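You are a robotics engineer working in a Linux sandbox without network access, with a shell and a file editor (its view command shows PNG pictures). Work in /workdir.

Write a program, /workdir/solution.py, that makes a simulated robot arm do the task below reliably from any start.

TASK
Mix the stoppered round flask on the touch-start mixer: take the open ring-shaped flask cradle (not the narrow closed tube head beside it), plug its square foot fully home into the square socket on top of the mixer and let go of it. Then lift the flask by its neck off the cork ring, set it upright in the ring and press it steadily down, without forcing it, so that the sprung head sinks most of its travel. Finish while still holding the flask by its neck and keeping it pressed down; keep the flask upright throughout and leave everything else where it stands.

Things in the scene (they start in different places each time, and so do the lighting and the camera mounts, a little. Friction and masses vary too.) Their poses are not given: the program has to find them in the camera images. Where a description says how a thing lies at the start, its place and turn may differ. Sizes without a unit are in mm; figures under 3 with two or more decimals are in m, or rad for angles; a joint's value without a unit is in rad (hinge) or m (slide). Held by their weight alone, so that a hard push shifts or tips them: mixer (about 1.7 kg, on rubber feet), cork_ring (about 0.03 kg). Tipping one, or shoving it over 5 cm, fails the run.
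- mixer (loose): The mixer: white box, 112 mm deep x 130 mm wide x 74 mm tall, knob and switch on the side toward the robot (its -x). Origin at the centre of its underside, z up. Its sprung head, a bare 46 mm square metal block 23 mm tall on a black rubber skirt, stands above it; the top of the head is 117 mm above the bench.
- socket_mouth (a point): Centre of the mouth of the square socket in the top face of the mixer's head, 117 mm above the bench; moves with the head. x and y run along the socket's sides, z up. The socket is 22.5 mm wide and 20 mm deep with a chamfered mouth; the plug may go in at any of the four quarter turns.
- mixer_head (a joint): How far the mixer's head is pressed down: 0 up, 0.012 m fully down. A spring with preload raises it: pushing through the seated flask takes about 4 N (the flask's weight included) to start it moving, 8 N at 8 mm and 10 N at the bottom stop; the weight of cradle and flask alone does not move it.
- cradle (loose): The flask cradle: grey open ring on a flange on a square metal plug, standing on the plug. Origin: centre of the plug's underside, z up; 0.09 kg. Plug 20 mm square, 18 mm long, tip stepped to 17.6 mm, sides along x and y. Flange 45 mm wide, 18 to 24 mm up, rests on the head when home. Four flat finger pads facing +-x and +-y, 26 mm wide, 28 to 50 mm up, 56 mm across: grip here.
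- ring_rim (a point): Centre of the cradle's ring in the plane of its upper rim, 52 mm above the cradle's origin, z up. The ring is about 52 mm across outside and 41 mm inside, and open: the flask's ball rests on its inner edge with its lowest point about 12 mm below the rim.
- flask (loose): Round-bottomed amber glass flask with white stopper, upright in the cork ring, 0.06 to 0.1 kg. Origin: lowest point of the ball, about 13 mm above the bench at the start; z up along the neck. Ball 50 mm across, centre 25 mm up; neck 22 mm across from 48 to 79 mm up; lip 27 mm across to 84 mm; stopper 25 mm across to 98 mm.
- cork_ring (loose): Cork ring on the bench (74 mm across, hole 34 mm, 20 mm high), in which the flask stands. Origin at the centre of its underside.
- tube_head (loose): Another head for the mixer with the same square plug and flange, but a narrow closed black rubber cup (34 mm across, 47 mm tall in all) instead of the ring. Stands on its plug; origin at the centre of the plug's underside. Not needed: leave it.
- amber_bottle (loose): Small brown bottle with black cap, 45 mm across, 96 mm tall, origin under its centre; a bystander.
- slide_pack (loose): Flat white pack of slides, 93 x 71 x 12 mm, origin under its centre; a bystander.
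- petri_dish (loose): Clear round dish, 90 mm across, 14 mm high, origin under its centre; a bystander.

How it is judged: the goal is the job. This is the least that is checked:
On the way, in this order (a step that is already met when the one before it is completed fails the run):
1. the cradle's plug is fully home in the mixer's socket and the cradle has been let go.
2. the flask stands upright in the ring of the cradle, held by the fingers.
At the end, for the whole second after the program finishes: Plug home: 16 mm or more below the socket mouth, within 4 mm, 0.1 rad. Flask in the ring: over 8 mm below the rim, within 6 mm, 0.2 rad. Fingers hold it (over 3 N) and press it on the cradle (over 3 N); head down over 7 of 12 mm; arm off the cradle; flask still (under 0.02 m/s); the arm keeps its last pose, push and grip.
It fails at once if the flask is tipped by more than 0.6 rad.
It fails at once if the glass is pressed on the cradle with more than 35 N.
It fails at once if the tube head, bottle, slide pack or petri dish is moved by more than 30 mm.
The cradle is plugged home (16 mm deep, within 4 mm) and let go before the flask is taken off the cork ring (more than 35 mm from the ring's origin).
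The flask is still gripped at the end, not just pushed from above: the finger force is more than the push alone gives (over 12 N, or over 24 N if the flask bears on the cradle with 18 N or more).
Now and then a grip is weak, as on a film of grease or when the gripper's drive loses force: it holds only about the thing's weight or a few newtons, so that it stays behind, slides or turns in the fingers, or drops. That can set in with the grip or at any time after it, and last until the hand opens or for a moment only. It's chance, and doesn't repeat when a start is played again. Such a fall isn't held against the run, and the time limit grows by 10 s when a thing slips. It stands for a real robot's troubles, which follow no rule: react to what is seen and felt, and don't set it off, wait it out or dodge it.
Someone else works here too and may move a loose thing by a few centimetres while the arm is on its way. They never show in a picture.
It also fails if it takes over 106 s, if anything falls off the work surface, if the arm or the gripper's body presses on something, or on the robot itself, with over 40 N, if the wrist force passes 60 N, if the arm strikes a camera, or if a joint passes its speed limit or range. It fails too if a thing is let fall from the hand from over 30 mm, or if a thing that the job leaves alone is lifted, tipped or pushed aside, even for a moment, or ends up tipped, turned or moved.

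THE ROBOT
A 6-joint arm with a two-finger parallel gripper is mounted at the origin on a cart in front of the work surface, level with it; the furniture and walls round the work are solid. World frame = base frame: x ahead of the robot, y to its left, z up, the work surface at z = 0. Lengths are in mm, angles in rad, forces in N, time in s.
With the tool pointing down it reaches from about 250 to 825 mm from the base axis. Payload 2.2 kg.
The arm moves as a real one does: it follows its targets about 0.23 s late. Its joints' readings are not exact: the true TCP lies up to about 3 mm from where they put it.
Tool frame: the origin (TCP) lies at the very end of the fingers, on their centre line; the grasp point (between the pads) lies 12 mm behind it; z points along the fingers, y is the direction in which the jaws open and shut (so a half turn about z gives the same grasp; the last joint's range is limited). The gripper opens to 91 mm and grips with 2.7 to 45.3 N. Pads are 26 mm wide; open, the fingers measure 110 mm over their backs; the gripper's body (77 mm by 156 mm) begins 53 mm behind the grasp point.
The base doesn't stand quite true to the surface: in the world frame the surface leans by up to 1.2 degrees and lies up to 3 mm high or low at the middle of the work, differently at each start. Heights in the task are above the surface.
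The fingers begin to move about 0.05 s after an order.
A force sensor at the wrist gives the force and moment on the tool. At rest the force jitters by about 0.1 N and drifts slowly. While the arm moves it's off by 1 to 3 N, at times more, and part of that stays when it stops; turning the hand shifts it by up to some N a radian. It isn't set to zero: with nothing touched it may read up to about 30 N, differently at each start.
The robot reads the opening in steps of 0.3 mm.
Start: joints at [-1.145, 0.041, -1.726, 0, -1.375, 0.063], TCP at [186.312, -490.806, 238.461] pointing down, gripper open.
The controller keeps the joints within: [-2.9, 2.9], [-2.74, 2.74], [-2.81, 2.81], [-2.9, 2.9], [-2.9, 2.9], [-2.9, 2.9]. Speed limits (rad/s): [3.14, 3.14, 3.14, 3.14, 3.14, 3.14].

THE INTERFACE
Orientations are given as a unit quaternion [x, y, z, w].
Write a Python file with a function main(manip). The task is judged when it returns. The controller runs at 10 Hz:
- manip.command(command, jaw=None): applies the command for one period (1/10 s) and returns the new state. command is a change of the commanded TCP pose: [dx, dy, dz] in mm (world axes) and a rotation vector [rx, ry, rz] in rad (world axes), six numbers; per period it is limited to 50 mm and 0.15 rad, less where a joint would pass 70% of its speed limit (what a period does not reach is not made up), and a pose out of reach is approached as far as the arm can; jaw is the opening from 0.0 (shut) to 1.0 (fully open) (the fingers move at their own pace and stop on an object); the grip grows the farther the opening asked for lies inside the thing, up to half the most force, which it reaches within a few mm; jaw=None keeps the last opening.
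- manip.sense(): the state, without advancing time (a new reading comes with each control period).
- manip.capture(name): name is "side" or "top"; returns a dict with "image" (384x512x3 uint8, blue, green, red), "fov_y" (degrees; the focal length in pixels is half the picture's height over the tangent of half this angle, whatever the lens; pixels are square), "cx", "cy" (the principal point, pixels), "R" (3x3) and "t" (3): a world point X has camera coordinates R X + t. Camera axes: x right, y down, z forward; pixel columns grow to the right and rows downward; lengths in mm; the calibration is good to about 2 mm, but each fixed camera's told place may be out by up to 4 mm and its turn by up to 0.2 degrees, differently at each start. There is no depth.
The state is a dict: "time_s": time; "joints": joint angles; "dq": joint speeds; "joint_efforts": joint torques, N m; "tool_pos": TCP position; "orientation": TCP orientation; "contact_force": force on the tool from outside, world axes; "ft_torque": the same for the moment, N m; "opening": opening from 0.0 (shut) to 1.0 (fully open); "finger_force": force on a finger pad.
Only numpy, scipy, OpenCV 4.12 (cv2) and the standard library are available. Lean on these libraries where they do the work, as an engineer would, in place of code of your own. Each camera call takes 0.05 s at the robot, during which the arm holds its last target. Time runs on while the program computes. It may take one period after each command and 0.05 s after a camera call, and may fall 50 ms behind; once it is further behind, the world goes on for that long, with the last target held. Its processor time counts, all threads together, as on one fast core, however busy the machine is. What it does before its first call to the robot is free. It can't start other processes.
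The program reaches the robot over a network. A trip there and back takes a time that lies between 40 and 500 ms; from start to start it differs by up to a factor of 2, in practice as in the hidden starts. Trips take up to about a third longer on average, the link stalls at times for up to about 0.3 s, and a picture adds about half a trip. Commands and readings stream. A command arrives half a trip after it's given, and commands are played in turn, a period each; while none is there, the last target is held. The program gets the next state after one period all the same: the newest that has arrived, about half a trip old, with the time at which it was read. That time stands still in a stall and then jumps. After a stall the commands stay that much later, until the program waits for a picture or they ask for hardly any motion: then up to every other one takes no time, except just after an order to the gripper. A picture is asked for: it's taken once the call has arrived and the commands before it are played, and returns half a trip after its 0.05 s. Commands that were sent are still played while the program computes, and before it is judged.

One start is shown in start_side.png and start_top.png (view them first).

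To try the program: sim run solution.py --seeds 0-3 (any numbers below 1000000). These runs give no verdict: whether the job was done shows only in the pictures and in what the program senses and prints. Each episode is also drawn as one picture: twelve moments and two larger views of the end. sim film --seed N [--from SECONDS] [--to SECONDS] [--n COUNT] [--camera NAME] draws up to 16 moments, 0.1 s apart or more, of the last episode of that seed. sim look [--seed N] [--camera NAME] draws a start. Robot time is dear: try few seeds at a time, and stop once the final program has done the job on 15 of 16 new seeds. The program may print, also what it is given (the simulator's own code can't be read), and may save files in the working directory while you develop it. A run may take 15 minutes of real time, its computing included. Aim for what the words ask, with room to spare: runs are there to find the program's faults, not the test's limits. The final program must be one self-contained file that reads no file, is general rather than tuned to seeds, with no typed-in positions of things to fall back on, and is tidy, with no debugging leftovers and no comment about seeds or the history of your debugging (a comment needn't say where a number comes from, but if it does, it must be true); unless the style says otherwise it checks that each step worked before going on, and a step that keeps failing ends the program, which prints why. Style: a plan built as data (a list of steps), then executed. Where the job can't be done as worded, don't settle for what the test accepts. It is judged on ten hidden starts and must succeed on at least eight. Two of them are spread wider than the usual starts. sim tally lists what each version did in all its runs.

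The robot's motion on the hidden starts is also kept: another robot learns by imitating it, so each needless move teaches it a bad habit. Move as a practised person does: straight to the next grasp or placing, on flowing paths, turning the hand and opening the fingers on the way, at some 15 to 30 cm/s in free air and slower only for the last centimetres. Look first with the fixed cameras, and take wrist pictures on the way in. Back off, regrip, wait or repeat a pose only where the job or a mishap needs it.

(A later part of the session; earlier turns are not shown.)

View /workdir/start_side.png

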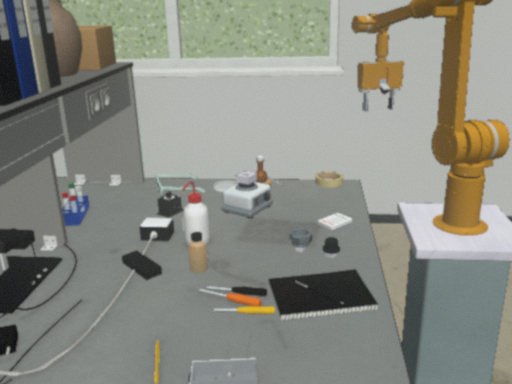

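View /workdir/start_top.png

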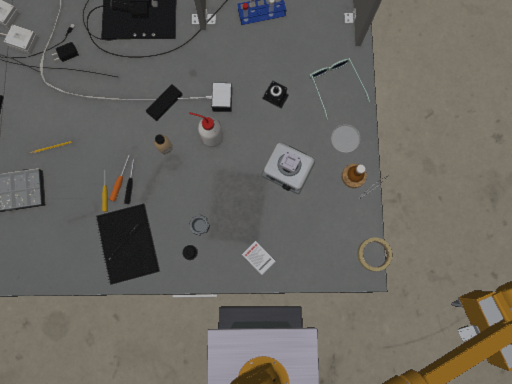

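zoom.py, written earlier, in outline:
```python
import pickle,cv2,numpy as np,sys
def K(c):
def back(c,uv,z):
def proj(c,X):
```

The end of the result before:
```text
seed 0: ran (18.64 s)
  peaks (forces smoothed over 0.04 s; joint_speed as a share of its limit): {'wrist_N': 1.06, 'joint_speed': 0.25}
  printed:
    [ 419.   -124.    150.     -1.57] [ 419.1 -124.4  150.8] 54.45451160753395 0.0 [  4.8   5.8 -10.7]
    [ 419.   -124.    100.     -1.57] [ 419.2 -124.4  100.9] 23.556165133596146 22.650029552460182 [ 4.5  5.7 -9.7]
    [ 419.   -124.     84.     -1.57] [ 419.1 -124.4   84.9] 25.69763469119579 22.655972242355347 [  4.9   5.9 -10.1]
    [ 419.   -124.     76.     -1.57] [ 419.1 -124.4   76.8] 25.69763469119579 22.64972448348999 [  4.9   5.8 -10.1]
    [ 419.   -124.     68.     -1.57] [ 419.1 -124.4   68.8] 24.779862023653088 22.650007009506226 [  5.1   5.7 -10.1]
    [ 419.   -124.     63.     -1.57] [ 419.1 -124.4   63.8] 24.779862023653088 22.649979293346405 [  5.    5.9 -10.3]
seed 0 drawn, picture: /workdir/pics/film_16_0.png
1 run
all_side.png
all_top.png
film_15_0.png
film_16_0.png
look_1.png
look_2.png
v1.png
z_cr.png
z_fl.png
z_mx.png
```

```bash
cd /workdir; cat > v2.py <<'E'
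from zoom import *
log,shots=pickle.load(open('data/ex2.pkl','rb'))
S=[crop(h['side']['image'],proj(h['side'],np.array([419,-124,90.])),28,600) for h in shots]
_,sh=pickle.load(open('data/ex1.pkl','rb'))
S2=[crop(h['side']['image'],proj(h['side'],h['s']['tool_pos']+[0,0,30]),28,600) for h in (sh[2],sh[3],sh[4])]
cv2.imwrite('pics/v2.png',np.vstack([np.hstack(S[:3]),np.hstack(S[3:]),np.hstack(S2)]))
np.set_printoptions(precision=2,suppress=True,linewidth=200)
for c,j,s in log[35:75]: print(round(s['time_s'],2),c,j,s['tool_pos'],s['contact_force'],round(s['opening']*91,1),round(s['finger_force'],1))
E
python3 v2.py
```

View /workdir/pics/v2.png

View /workdir/pics/film_16_0.png

```text
4.27 [ 419.   -124.    129.15   -1.57] 0.6 [ 419.61 -124.47  150.52] [  5.05   5.65 -10.65] 54.5 0.0
4.36 [ 419.   -124.    120.85   -1.57] 0.6 [ 420.62 -124.69  149.68] [  4.77   5.86 -11.  ] 54.5 0.0
4.46 [ 419.   -124.    112.96   -1.57] 0.6 [ 422.63 -125.13  147.93] [  5.16   6.01 -10.78] 54.5 0.0
4.53 [ 419.   -124.    106.31   -1.57] 0.6 [ 423.39 -125.29  144.56] [  5.4    6.26 -10.64] 54.5 0.0
4.67 [ 419.   -124.    101.71   -1.57] 0.6 [ 421.31 -124.84  134.53] [  4.95   5.29 -11.09] 54.5 0.0
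4.76 [ 419.   -124.    100.     -1.57] 0.6 [ 420.43 -124.65  127.39] [  4.83   5.49 -10.69] 54.5 0.0
4.86 [ 419.   -124.    100.     -1.57] 0.6 [ 419.84 -124.52  119.59] [  5.15   5.46 -10.93] 54.5 0.0
4.97 [ 419.   -124.    100.     -1.57] 0.6 [ 419.41 -124.43  111.94] [  5.11   5.81 -10.55] 54.5 0.0
5.03 [ 419.   -124.    100.     -1.57] 0.6 [ 419.24 -124.39  108.54] [  5.07   5.82 -10.97] 54.5 0.0
5.17 [ 419.   -124.    100.     -1.57] 0.1 [ 419.06 -124.35  103.34] [  4.6    5.17 -11.06] 54.5 0.0
5.27 [ 419.   -124.    100.     -1.57] 0.1 [ 419.13 -124.37  101.93] [  5.15   5.55 -10.65] 54.5 0.0
5.36 [ 419.   -124.    100.     -1.57] 0.1 [ 419.22 -124.39  101.43] [  4.93   5.95 -10.52] 54.5 0.0
5.45 [ 419.   -124.    100.     -1.57] 0.1 [ 419.24 -124.39  101.18] [  4.93   5.87 -10.62] 48.6 0.0
5.53 [ 419.   -124.    100.     -1.57] 0.1 [ 419.23 -124.39  101.06] [  4.97   5.67 -10.68] 40.7 0.0
5.67 [ 419.   -124.    100.     -1.57] 0.1 [ 419.18 -124.38  100.93] [  5.02   5.84 -10.5 ] 25.4 0.0
5.76 [ 419.   -124.    100.     -1.57] 0.1 [ 419.17 -124.38  100.92] [  4.75   5.78 -10.23] 23.6 22.6
5.87 [ 419.   -124.    100.     -1.57] 0.1 [ 419.17 -124.38  100.91] [ 4.68  5.83 -9.95] 23.6 22.7
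5.96 [ 419.   -124.    100.     -1.57] 0.1 [ 419.17 -124.38  100.9 ] [  4.59   5.94 -10.16] 23.6 22.7
6.82 [ 419.   -124.    100.     -1.57] 0.6 [ 419.16 -124.39  100.88] [ 4.83  5.86 -9.77] 23.6 22.6
6.92 [ 419.   -124.    100.     -1.57] 0.6 [ 419.17 -124.38  100.87] [ 4.7   5.96 -9.81] 23.6 22.7
7.03 [ 419.   -124.    100.     -1.57] 0.6 [ 419.14 -124.37  100.83] [  4.94   5.59 -10.85] 26.6 0.0
7.12 [ 419.   -124.    100.     -1.57] 0.6 [ 419.14 -124.37  100.79] [  4.88   5.68 -10.68] 35.5 0.0
7.22 [ 419.   -124.     95.85   -1.57] 0.6 [ 419.13 -124.37  100.79] [  4.94   5.87 -10.65] 46.5 0.0
7.33 [ 419.   -124.     88.15   -1.57] 0.6 [ 419.14 -124.37  100.78] [  5.1    5.92 -10.61] 53.5 0.0
7.42 [ 419.   -124.     84.     -1.57] 0.6 [ 419.14 -124.37  100.78] [  4.94   5.86 -10.86] 54.5 0.0
7.53 [ 419.   -124.     84.     -1.57] 0.6 [ 419.32 -124.41   99.86] [  5.14   6.12 -10.42] 54.5 0.0
7.62 [ 419.   -124.     84.     -1.57] 0.6 [ 419.2  -124.39   96.8 ] [  4.84   5.98 -10.98] 54.5 0.0
7.73 [ 419.   -124.     84.     -1.57] 0.6 [ 418.98 -124.34   91.45] [  4.86   6.31 -10.64] 54.5 0.0
7.83 [ 419.   -124.     84.     -1.57] 0.1 [ 418.72 -124.28   87.78] [  5.   6. -11.] 54.5 0.0
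7.91 [ 419.   -124.     84.     -1.57] 0.1 [ 418.76 -124.29   86.1 ] [  4.95   6.1  -10.56] 54.5 0.0
7.99 [ 419.   -124.     84.     -1.57] 0.1 [ 418.96 -124.34   85.43] [  4.81   5.63 -10.73] 54.5 0.0
8.12 [ 419.   -124.     84.     -1.57] 0.1 [ 419.14 -124.37   85.1 ] [  4.94   5.97 -10.58] 47.7 0.0
8.22 [ 419.   -124.     84.     -1.57] 0.1 [ 419.17 -124.38   84.99] [  4.93   5.84 -10.51] 37.3 0.0
8.32 [ 419.   -124.     84.     -1.57] 0.1 [ 419.16 -124.38   84.93] [  4.87   6.01 -10.43] 26.3 13.0
8.43 [ 419.   -124.     84.     -1.57] 0.1 [ 419.16 -124.38   84.9 ] [  4.82   5.74 -10.23] 25.7 22.6
8.53 [ 419.   -124.     84.     -1.57] 0.1 [ 419.15 -124.38   84.89] [  4.87   5.94 -10.12] 25.7 22.6
8.62 [ 419.   -124.     84.     -1.57] 0.1 [ 419.16 -124.38   84.89] [  4.78   5.64 -10.04] 25.7 22.6
9.45 [ 419.   -124.     84.     -1.57] 0.6 [ 419.15 -124.38   84.86] [  5.03   5.84 -10.08] 25.7 22.6
9.58 [ 419.   -124.     84.     -1.57] 0.6 [ 419.14 -124.37   84.85] [  4.98   5.78 -10.01] 25.7 22.7
9.67 [ 419.   -124.     84.     -1.57] 0.6 [ 419.14 -124.38   84.85] [  4.78   5.74 -10.04] 25.7 22.7
```

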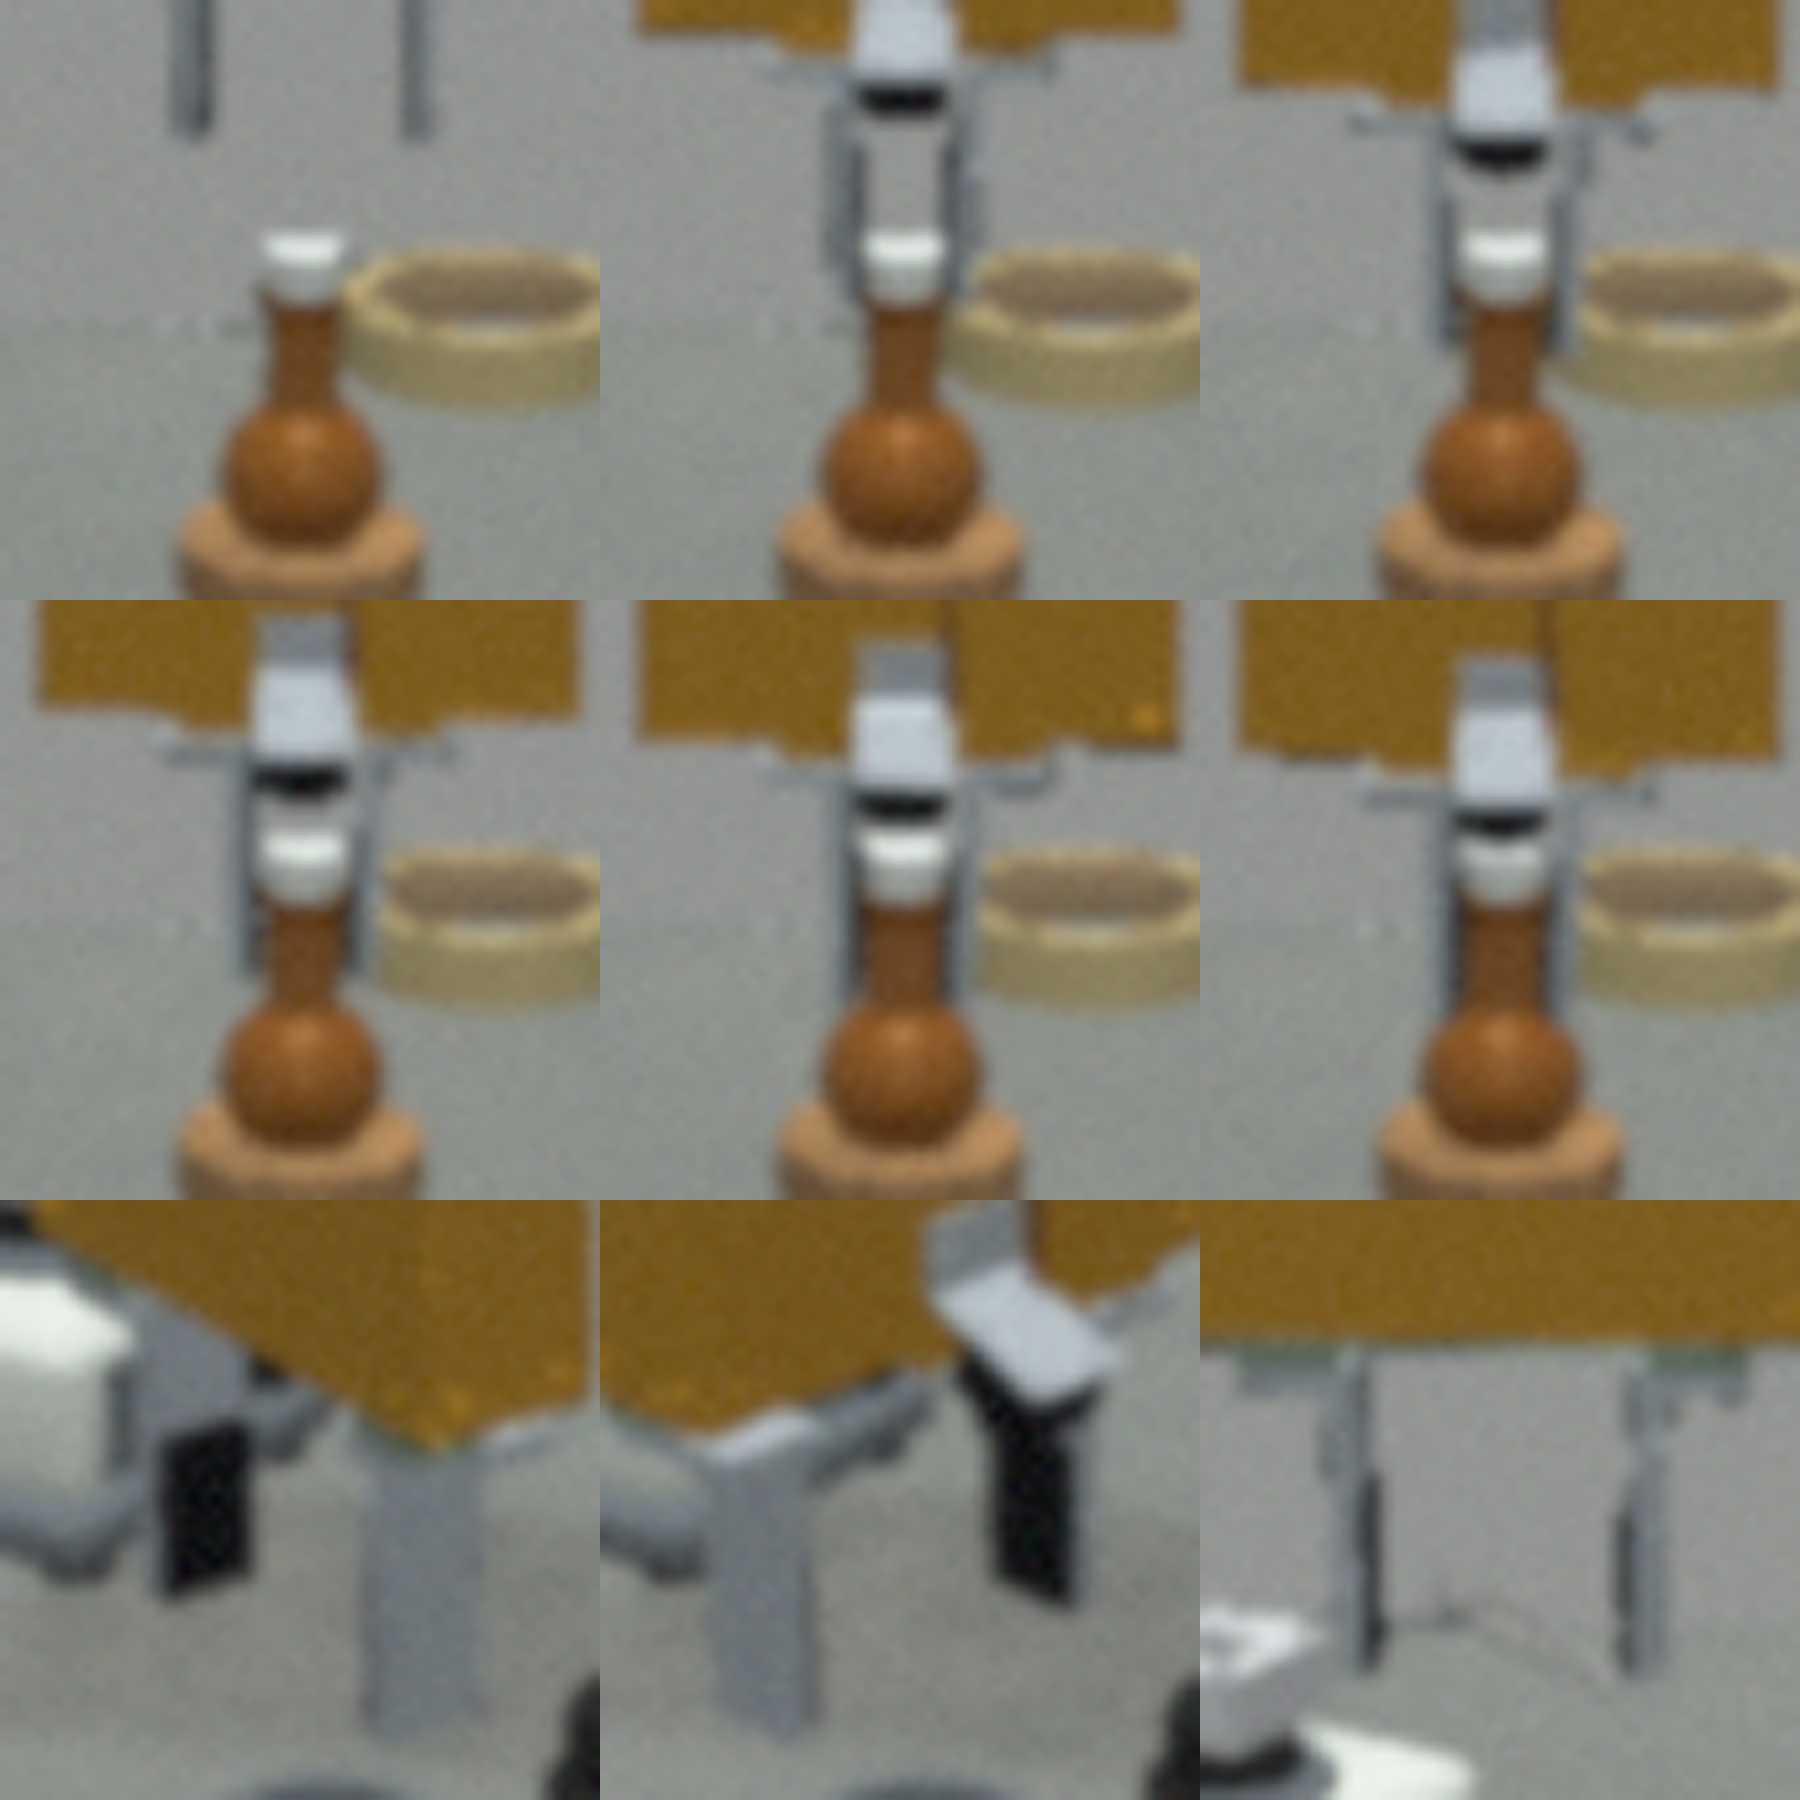

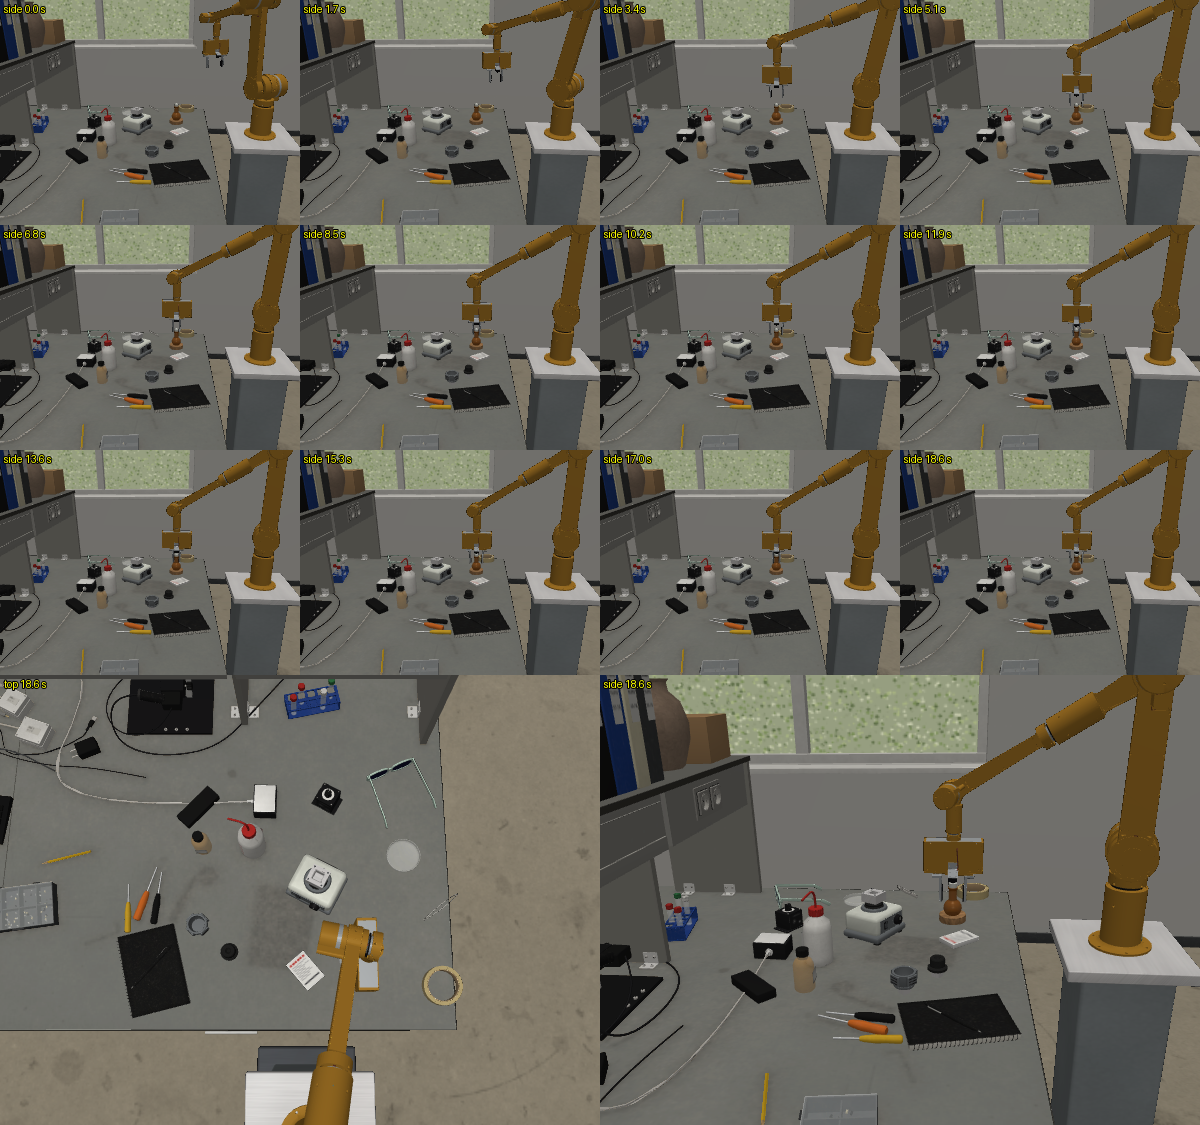

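```bash
cd /workdir; cat > vis.py <<'E'
import cv2
import numpy as np

# What an outline looks like from outside to inside, as weights on blue, green, red.
BRIGHT = np.array([1, 1, 1]) / 3
DARK = -BRIGHT
AMBER = np.array([-1, 0, 1.0])
ANY = np.zeros(3)


def turn(yaw):
    c, s = np.cos(yaw), np.sin(yaw)
    return np.array([[c, -s, 0], [s, c, 0], [0, 0, 1]])


def drum(*levels):
    """Corner points of a round solid, from (radius, height) pairs."""
    a = np.linspace(0, 2 * np.pi, 32, endpoint=False)
    return np.vstack([np.c_[r * np.cos(a), r * np.sin(a), np.full(32, z)] for r, z in levels])


def block(half_x, half_y, *heights, corner=0.0):
    """Corner points of an upright box with rounded vertical edges."""
    post = drum(*[(corner, z) for z in heights])[::4]
    return np.vstack([post + [i * (half_x - corner), j * (half_y - corner), 0]
                      for i in (-1, 1) for j in (-1, 1)])


def ball(radius, z):
    return drum(*[(radius * np.cos(a), z + radius * np.sin(a)) for a in np.linspace(-1.4, 1.4, 9)])


class View:
    def __init__(self, shot):
        self.image = shot["image"].astype(np.float32)
        f = self.image.shape[0] / 2 / np.tan(np.radians(shot["fov_y"]) / 2)
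        K = np.array([[f, 0, shot["cx"]], [0, f, shot["cy"]], [0, 0, 1]])
        self.P = K @ np.c_[shot["R"], shot["t"]]
        self.gx = cv2.Scharr(self.image, -1, 1, 0, scale=1 / 32)
        self.gy = cv2.Scharr(self.image, -1, 0, 1, scale=1 / 32)

    def project(self, X):
        p = np.asarray(X) @ self.P[:, :3].T + self.P[:, 3]
        return p[..., :2] / p[..., 2:]

    def plane(self, z):
        return np.c_[self.P[:, :2], self.P[:, 2] * z + self.P[:, 3]]

    def on_plane(self, pixel, z):
        p = np.linalg.solve(self.plane(z), [*pixel, 1])
        return np.array([p[0] / p[2], p[1] / p[2], z])

    def outline(self, parts, pos, yaw, step=1.2):
        pts, nrm, look = np.zeros((0, 2)), np.zeros((0, 2)), np.zeros((0, 3))
        for corners, contrast in parts:
            hull = cv2.convexHull(self.project(corners @ turn(yaw).T + pos).astype(np.float32))[:, 0].astype(float)
            side = np.roll(hull, -1, 0) - hull
            length = np.hypot(*side.T) + 1e-9
            inward = side[:, ::-1] * [-1, 1] / length[:, None]
            seen = (pts @ inward.T - (hull * inward).sum(1)).min(1) < -0.7
            pts, nrm, look = pts[seen], nrm[seen], look[seen]
            if contrast is not None:
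                start = np.cumsum(length) - length
                s = np.arange(step / 2, length.sum(), step)
                k = np.searchsorted(start, s) - 1
                pts = np.vstack([pts, hull[k] + side[k] * ((s - start[k]) / length[k])[:, None]])
                nrm = np.vstack([nrm, inward[k]])
                look = np.vstack([look, np.tile(contrast, (len(s), 1))])
        return pts, nrm, look

    def support(self, outline, shifts, smooth=False):
        pts, nrm, look = (a.astype(np.float32) for a in outline)
        at = pts[None] + shifts[:, None].astype(np.float32)
        mode = cv2.INTER_CUBIC if smooth else cv2.INTER_LINEAR
        tone = np.where(look.any(1, keepdims=True), look, np.float32(1 / 3))
        gx, gy = (np.einsum("spc,pc->sp", cv2.remap(g, at, None, mode), tone) for g in (self.gx, self.gy))
        across = gx * nrm[:, 0] + gy * nrm[:, 1]
        along = np.abs(gy * nrm[:, 0] - gx * nrm[:, 1])
        across = np.where(look.any(1), across, np.abs(across))
        edge = np.maximum(across - along, 0)
        return (edge / (edge + 10)).mean(1)

    def match(self, parts, pos, yaws, reach):
        def grid(half, step):
            a = np.arange(-half, half + step / 2, step)
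            return np.stack(np.meshgrid(a, a), -1).reshape(-1, 2)
        best = (-1,)
        for yaw in yaws:
            outline = self.outline(parts, pos, yaw)
            shift = np.zeros(2)
            for half, step in ((reach, 1), (0.8, 0.4), (0.3, 0.1)):
                shifts = shift + grid(half, step)
                score = self.support(outline, shifts, step < 1)
                shift = shifts[score.argmax()]
            if score.max() > best[0]:
                best = score.max(), self.project(pos) + shift, yaw
        return best

def mixer_parts(bx=52,by=61,cr=32,cz=76,c=10):
    return [(block(56,65,5,18,corner=10),ANY),
         (np.vstack([block(bx,by,18,68,corner=c),block(bx-5,by-5,74,corner=c-4)]),ANY),
         (drum((cr,74),(cr,cz)),DARK),(drum((22,77),(20,94)),DARK),(block(23,23,94,117,corner=3),ANY),(block(12.5,12.5,117),DARK)]
MIXER=mixer_parts()
FLASK=[(drum((37,0),(37,20)),AMBER),(ball(25,38),DARK),(drum((11,61),(11,92)),DARK),(drum((13.5,92),(13.5,97)),None),(drum((12.5,97),(12.5,111)),BRIGHT)]
CRADLE=[(drum((22.5,18),(22.5,28)),ANY),(block(28,13,28,50),ANY),(block(13,28,28,50),ANY),(drum((26,28),(26,52)),ANY),(drum((20.5,52)),DARK)]
def hand_parts(hx=21,hy=78,z0=72,z1=152,ox=0):
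    return [(block(hx,hy,z0,z1)+[ox,0,0],AMBER),(block(hx-2,hy-4,z1)+[ox,0,0],-AMBER),(drum((18,z1),(18,z1+120)),None)]
HAND=hand_parts()
E
cat > ov.py <<'E'
from vis import *
import pickle,time
from zoom import cr,mx,fl
def draw(v,parts,pos,yaw,px,r,s=320):
    c=v.project(pos+[0,0,np.mean([p[0][:,2].mean() for p in parts])])+px-v.project(pos);c=np.round(c)
    im=cv2.resize(cv2.getRectSubPix(v.image,(2*r+1,2*r+1),tuple(c)),(s,s),interpolation=cv2.INTER_CUBIC).clip(0,255).astype(np.uint8)
    for p in v.outline(parts,pos,yaw)[0]+px-v.project(pos):
        q=(p-c+r+.5)*s/(2*r+1)-.5;cv2.circle(im,tuple(np.round(q).astype(int)),1,(0,0,255),-1)
    return im
if __name__=='__main__':
  np.set_printoptions(precision=1,suppress=True)
  for name,L,z,r,M,yaws in (('cr',cr,45,17,CRADLE,np.arange(-.8,.8,.05)),('mx',mx,110,36,MIXER,np.arange(-.8,.8,.02)),('fl',fl,40,26,FLASK,[0])):
    T=[];S=[]
    for s in range(12):
        d=pickle.load(open('data/s%d.pkl'%s,'rb'));t=View(d['top'][0]);sd=View(d['side'][0])
        X=t.on_plane(L[s],z);X[2]=0;t0=time.time()
        sc,px,yaw=t.match(M,X,yaws,5);X=t.on_plane(px,0)
        T.append(draw(t,M,X,yaw,px,r))
        sc2,px2,_=sd.match(M,X,[yaw],6)
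        S.append(draw(sd,M,X,yaw,px2,r));print(name,s,X,round(yaw,2),round(sc,2),round(sc2,2),px2-sd.project(X),round(time.time()-t0,2))
    cv2.imwrite('pics/z_%s.png'%name,np.vstack([np.hstack(T[:6]),np.hstack(S[:6]),np.hstack(T[6:]),np.hstack(S[6:])]))
E
python3 ov.py
```

View /workdir/pics/z_cr.png

View /workdir/pics/z_mx.png

```text
cr 0 [516.5 283.5   0. ] -0.75 0.34 0.49 [1.6 0.9] 0.21
cr 1 [569.6 331.1   0. ] -0.3 0.34 0.48 [-1.2 -0.6] 0.2
cr 2 [623.2 241.1   0. ] 0.15 0.4 0.3 [-0.8  2.2] 0.19
cr 3 [607.9 163.9   0. ] -0.05 0.33 0.47 [-0.2 -0.7] 0.18
cr 4 [556.7 187.3   0. ] -0.2 0.34 0.48 [-1.8 -1.1] 0.19
cr 5 [493.9  95.4   0. ] -0.25 0.43 0.5 [-0.2  0.4] 0.19
cr 6 [555.8 138.8   0. ] -0.6 0.37 0.43 [ 0.6 -0.3] 0.19
cr 7 [474.8 192.3   0. ] -0.4 0.35 0.46 [-0.2 -0.1] 0.19
cr 8 [572.  66.   0.] 0.35 0.4 0.45 [0.2 0. ] 0.19
cr 9 [424.9 216.6   0. ] -0.7 0.43 0.48 [1.  2.3] 0.16
cr 10 [504.7 185.1   0. ] 0.15 0.3 0.32 [0.3 0.3] 0.2
cr 11 [536.4 175.    0. ] 0.65 0.33 0.2 [-6.9  1.4] 0.2
mx 0 [623.  -19.8   0. ] -0.48 0.52 0.52 [1.3 1.5] 0.78
mx 1 [653.3 -58.4   0. ] 0.3 0.52 0.53 [-0.9 -0.5] 0.85
mx 2 [645.4  34.4   0. ] -0.42 0.49 0.5 [-0.8  2.3] 0.87
mx 3 [585.3   6.4   0. ] 0.08 0.48 0.54 [-0.4 -0.4] 0.73
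mx 4 [ 620. -103.    0.] -0.44 0.46 0.55 [-2.2 -1.2] 0.82
mx 5 [659.7 -68.2   0. ] -0.22 0.47 0.59 [-0.8  1. ] 0.84
mx 6 [516.1   5.4   0. ] -0.14 0.41 0.51 [ 1.  -1.1] 0.84
mx 7 [693.7 -96.6   0. ] -0.28 0.46 0.54 [-0.3  0.4] 0.74
mx 8 [559.  -96.6   0. ] 0.3 0.42 0.54 [-0.6 -0.7] 0.74
mx 9 [555.2  55.3   0. ] 0.28 0.43 0.55 [-0.1  2.5] 0.83
mx 10 [642.  -34.4   0. ] -0.36 0.47 0.45 [-0.8  1.1] 0.82
mx 11 [ 492.6 -141.     0. ] -0.48 0.52 0.38 [-5.3  0.3] 0.74
fl 0 [ 422. -129.    0.] 0 0.7 0.59 [1.1 1.6] 0.03
fl 1 [ 453.3 -159.5    0. ] 0 0.73 0.63 [-0.2 -1.7] 0.02
fl 2 [ 515.5 -203.8    0. ] 0 0.71 0.61 [-1.   3.6] 0.02
fl 3 [ 519.7 -195.8    0. ] 0 0.68 0.59 [ 0.3 -0.2] 0.02
fl 4 [ 468.7 -245.2    0. ] 0 0.67 0.6 [-1.8 -1.7] 0.02
fl 5 [ 588.3 -218.6    0. ] 0 0.69 0.56 [-0.6  1.6] 0.03
fl 6 [ 598.3 -133.1    0. ] 0 0.63 0.51 [ 0.7 -0.5] 0.02
fl 7 [ 471.1 -177.3    0. ] 0 0.68 0.62 [-0.4  1.1] 0.02
fl 8 [ 424.4 -234.2    0. ] 0 0.7 0.56 [ 0.4 -0.9] 0.02
fl 9 [ 574. -170.    0.] 0 0.68 0.33 [0.3 1.4] 0.02
fl 10 [ 581.2 -155.2    0. ] 0 0.7 0.37 [-0.5  0.9] 0.02
fl 11 [ 366.2 -224.7    0. ] 0 0.68 0.46 [-4.5  0.3] 0.02
```

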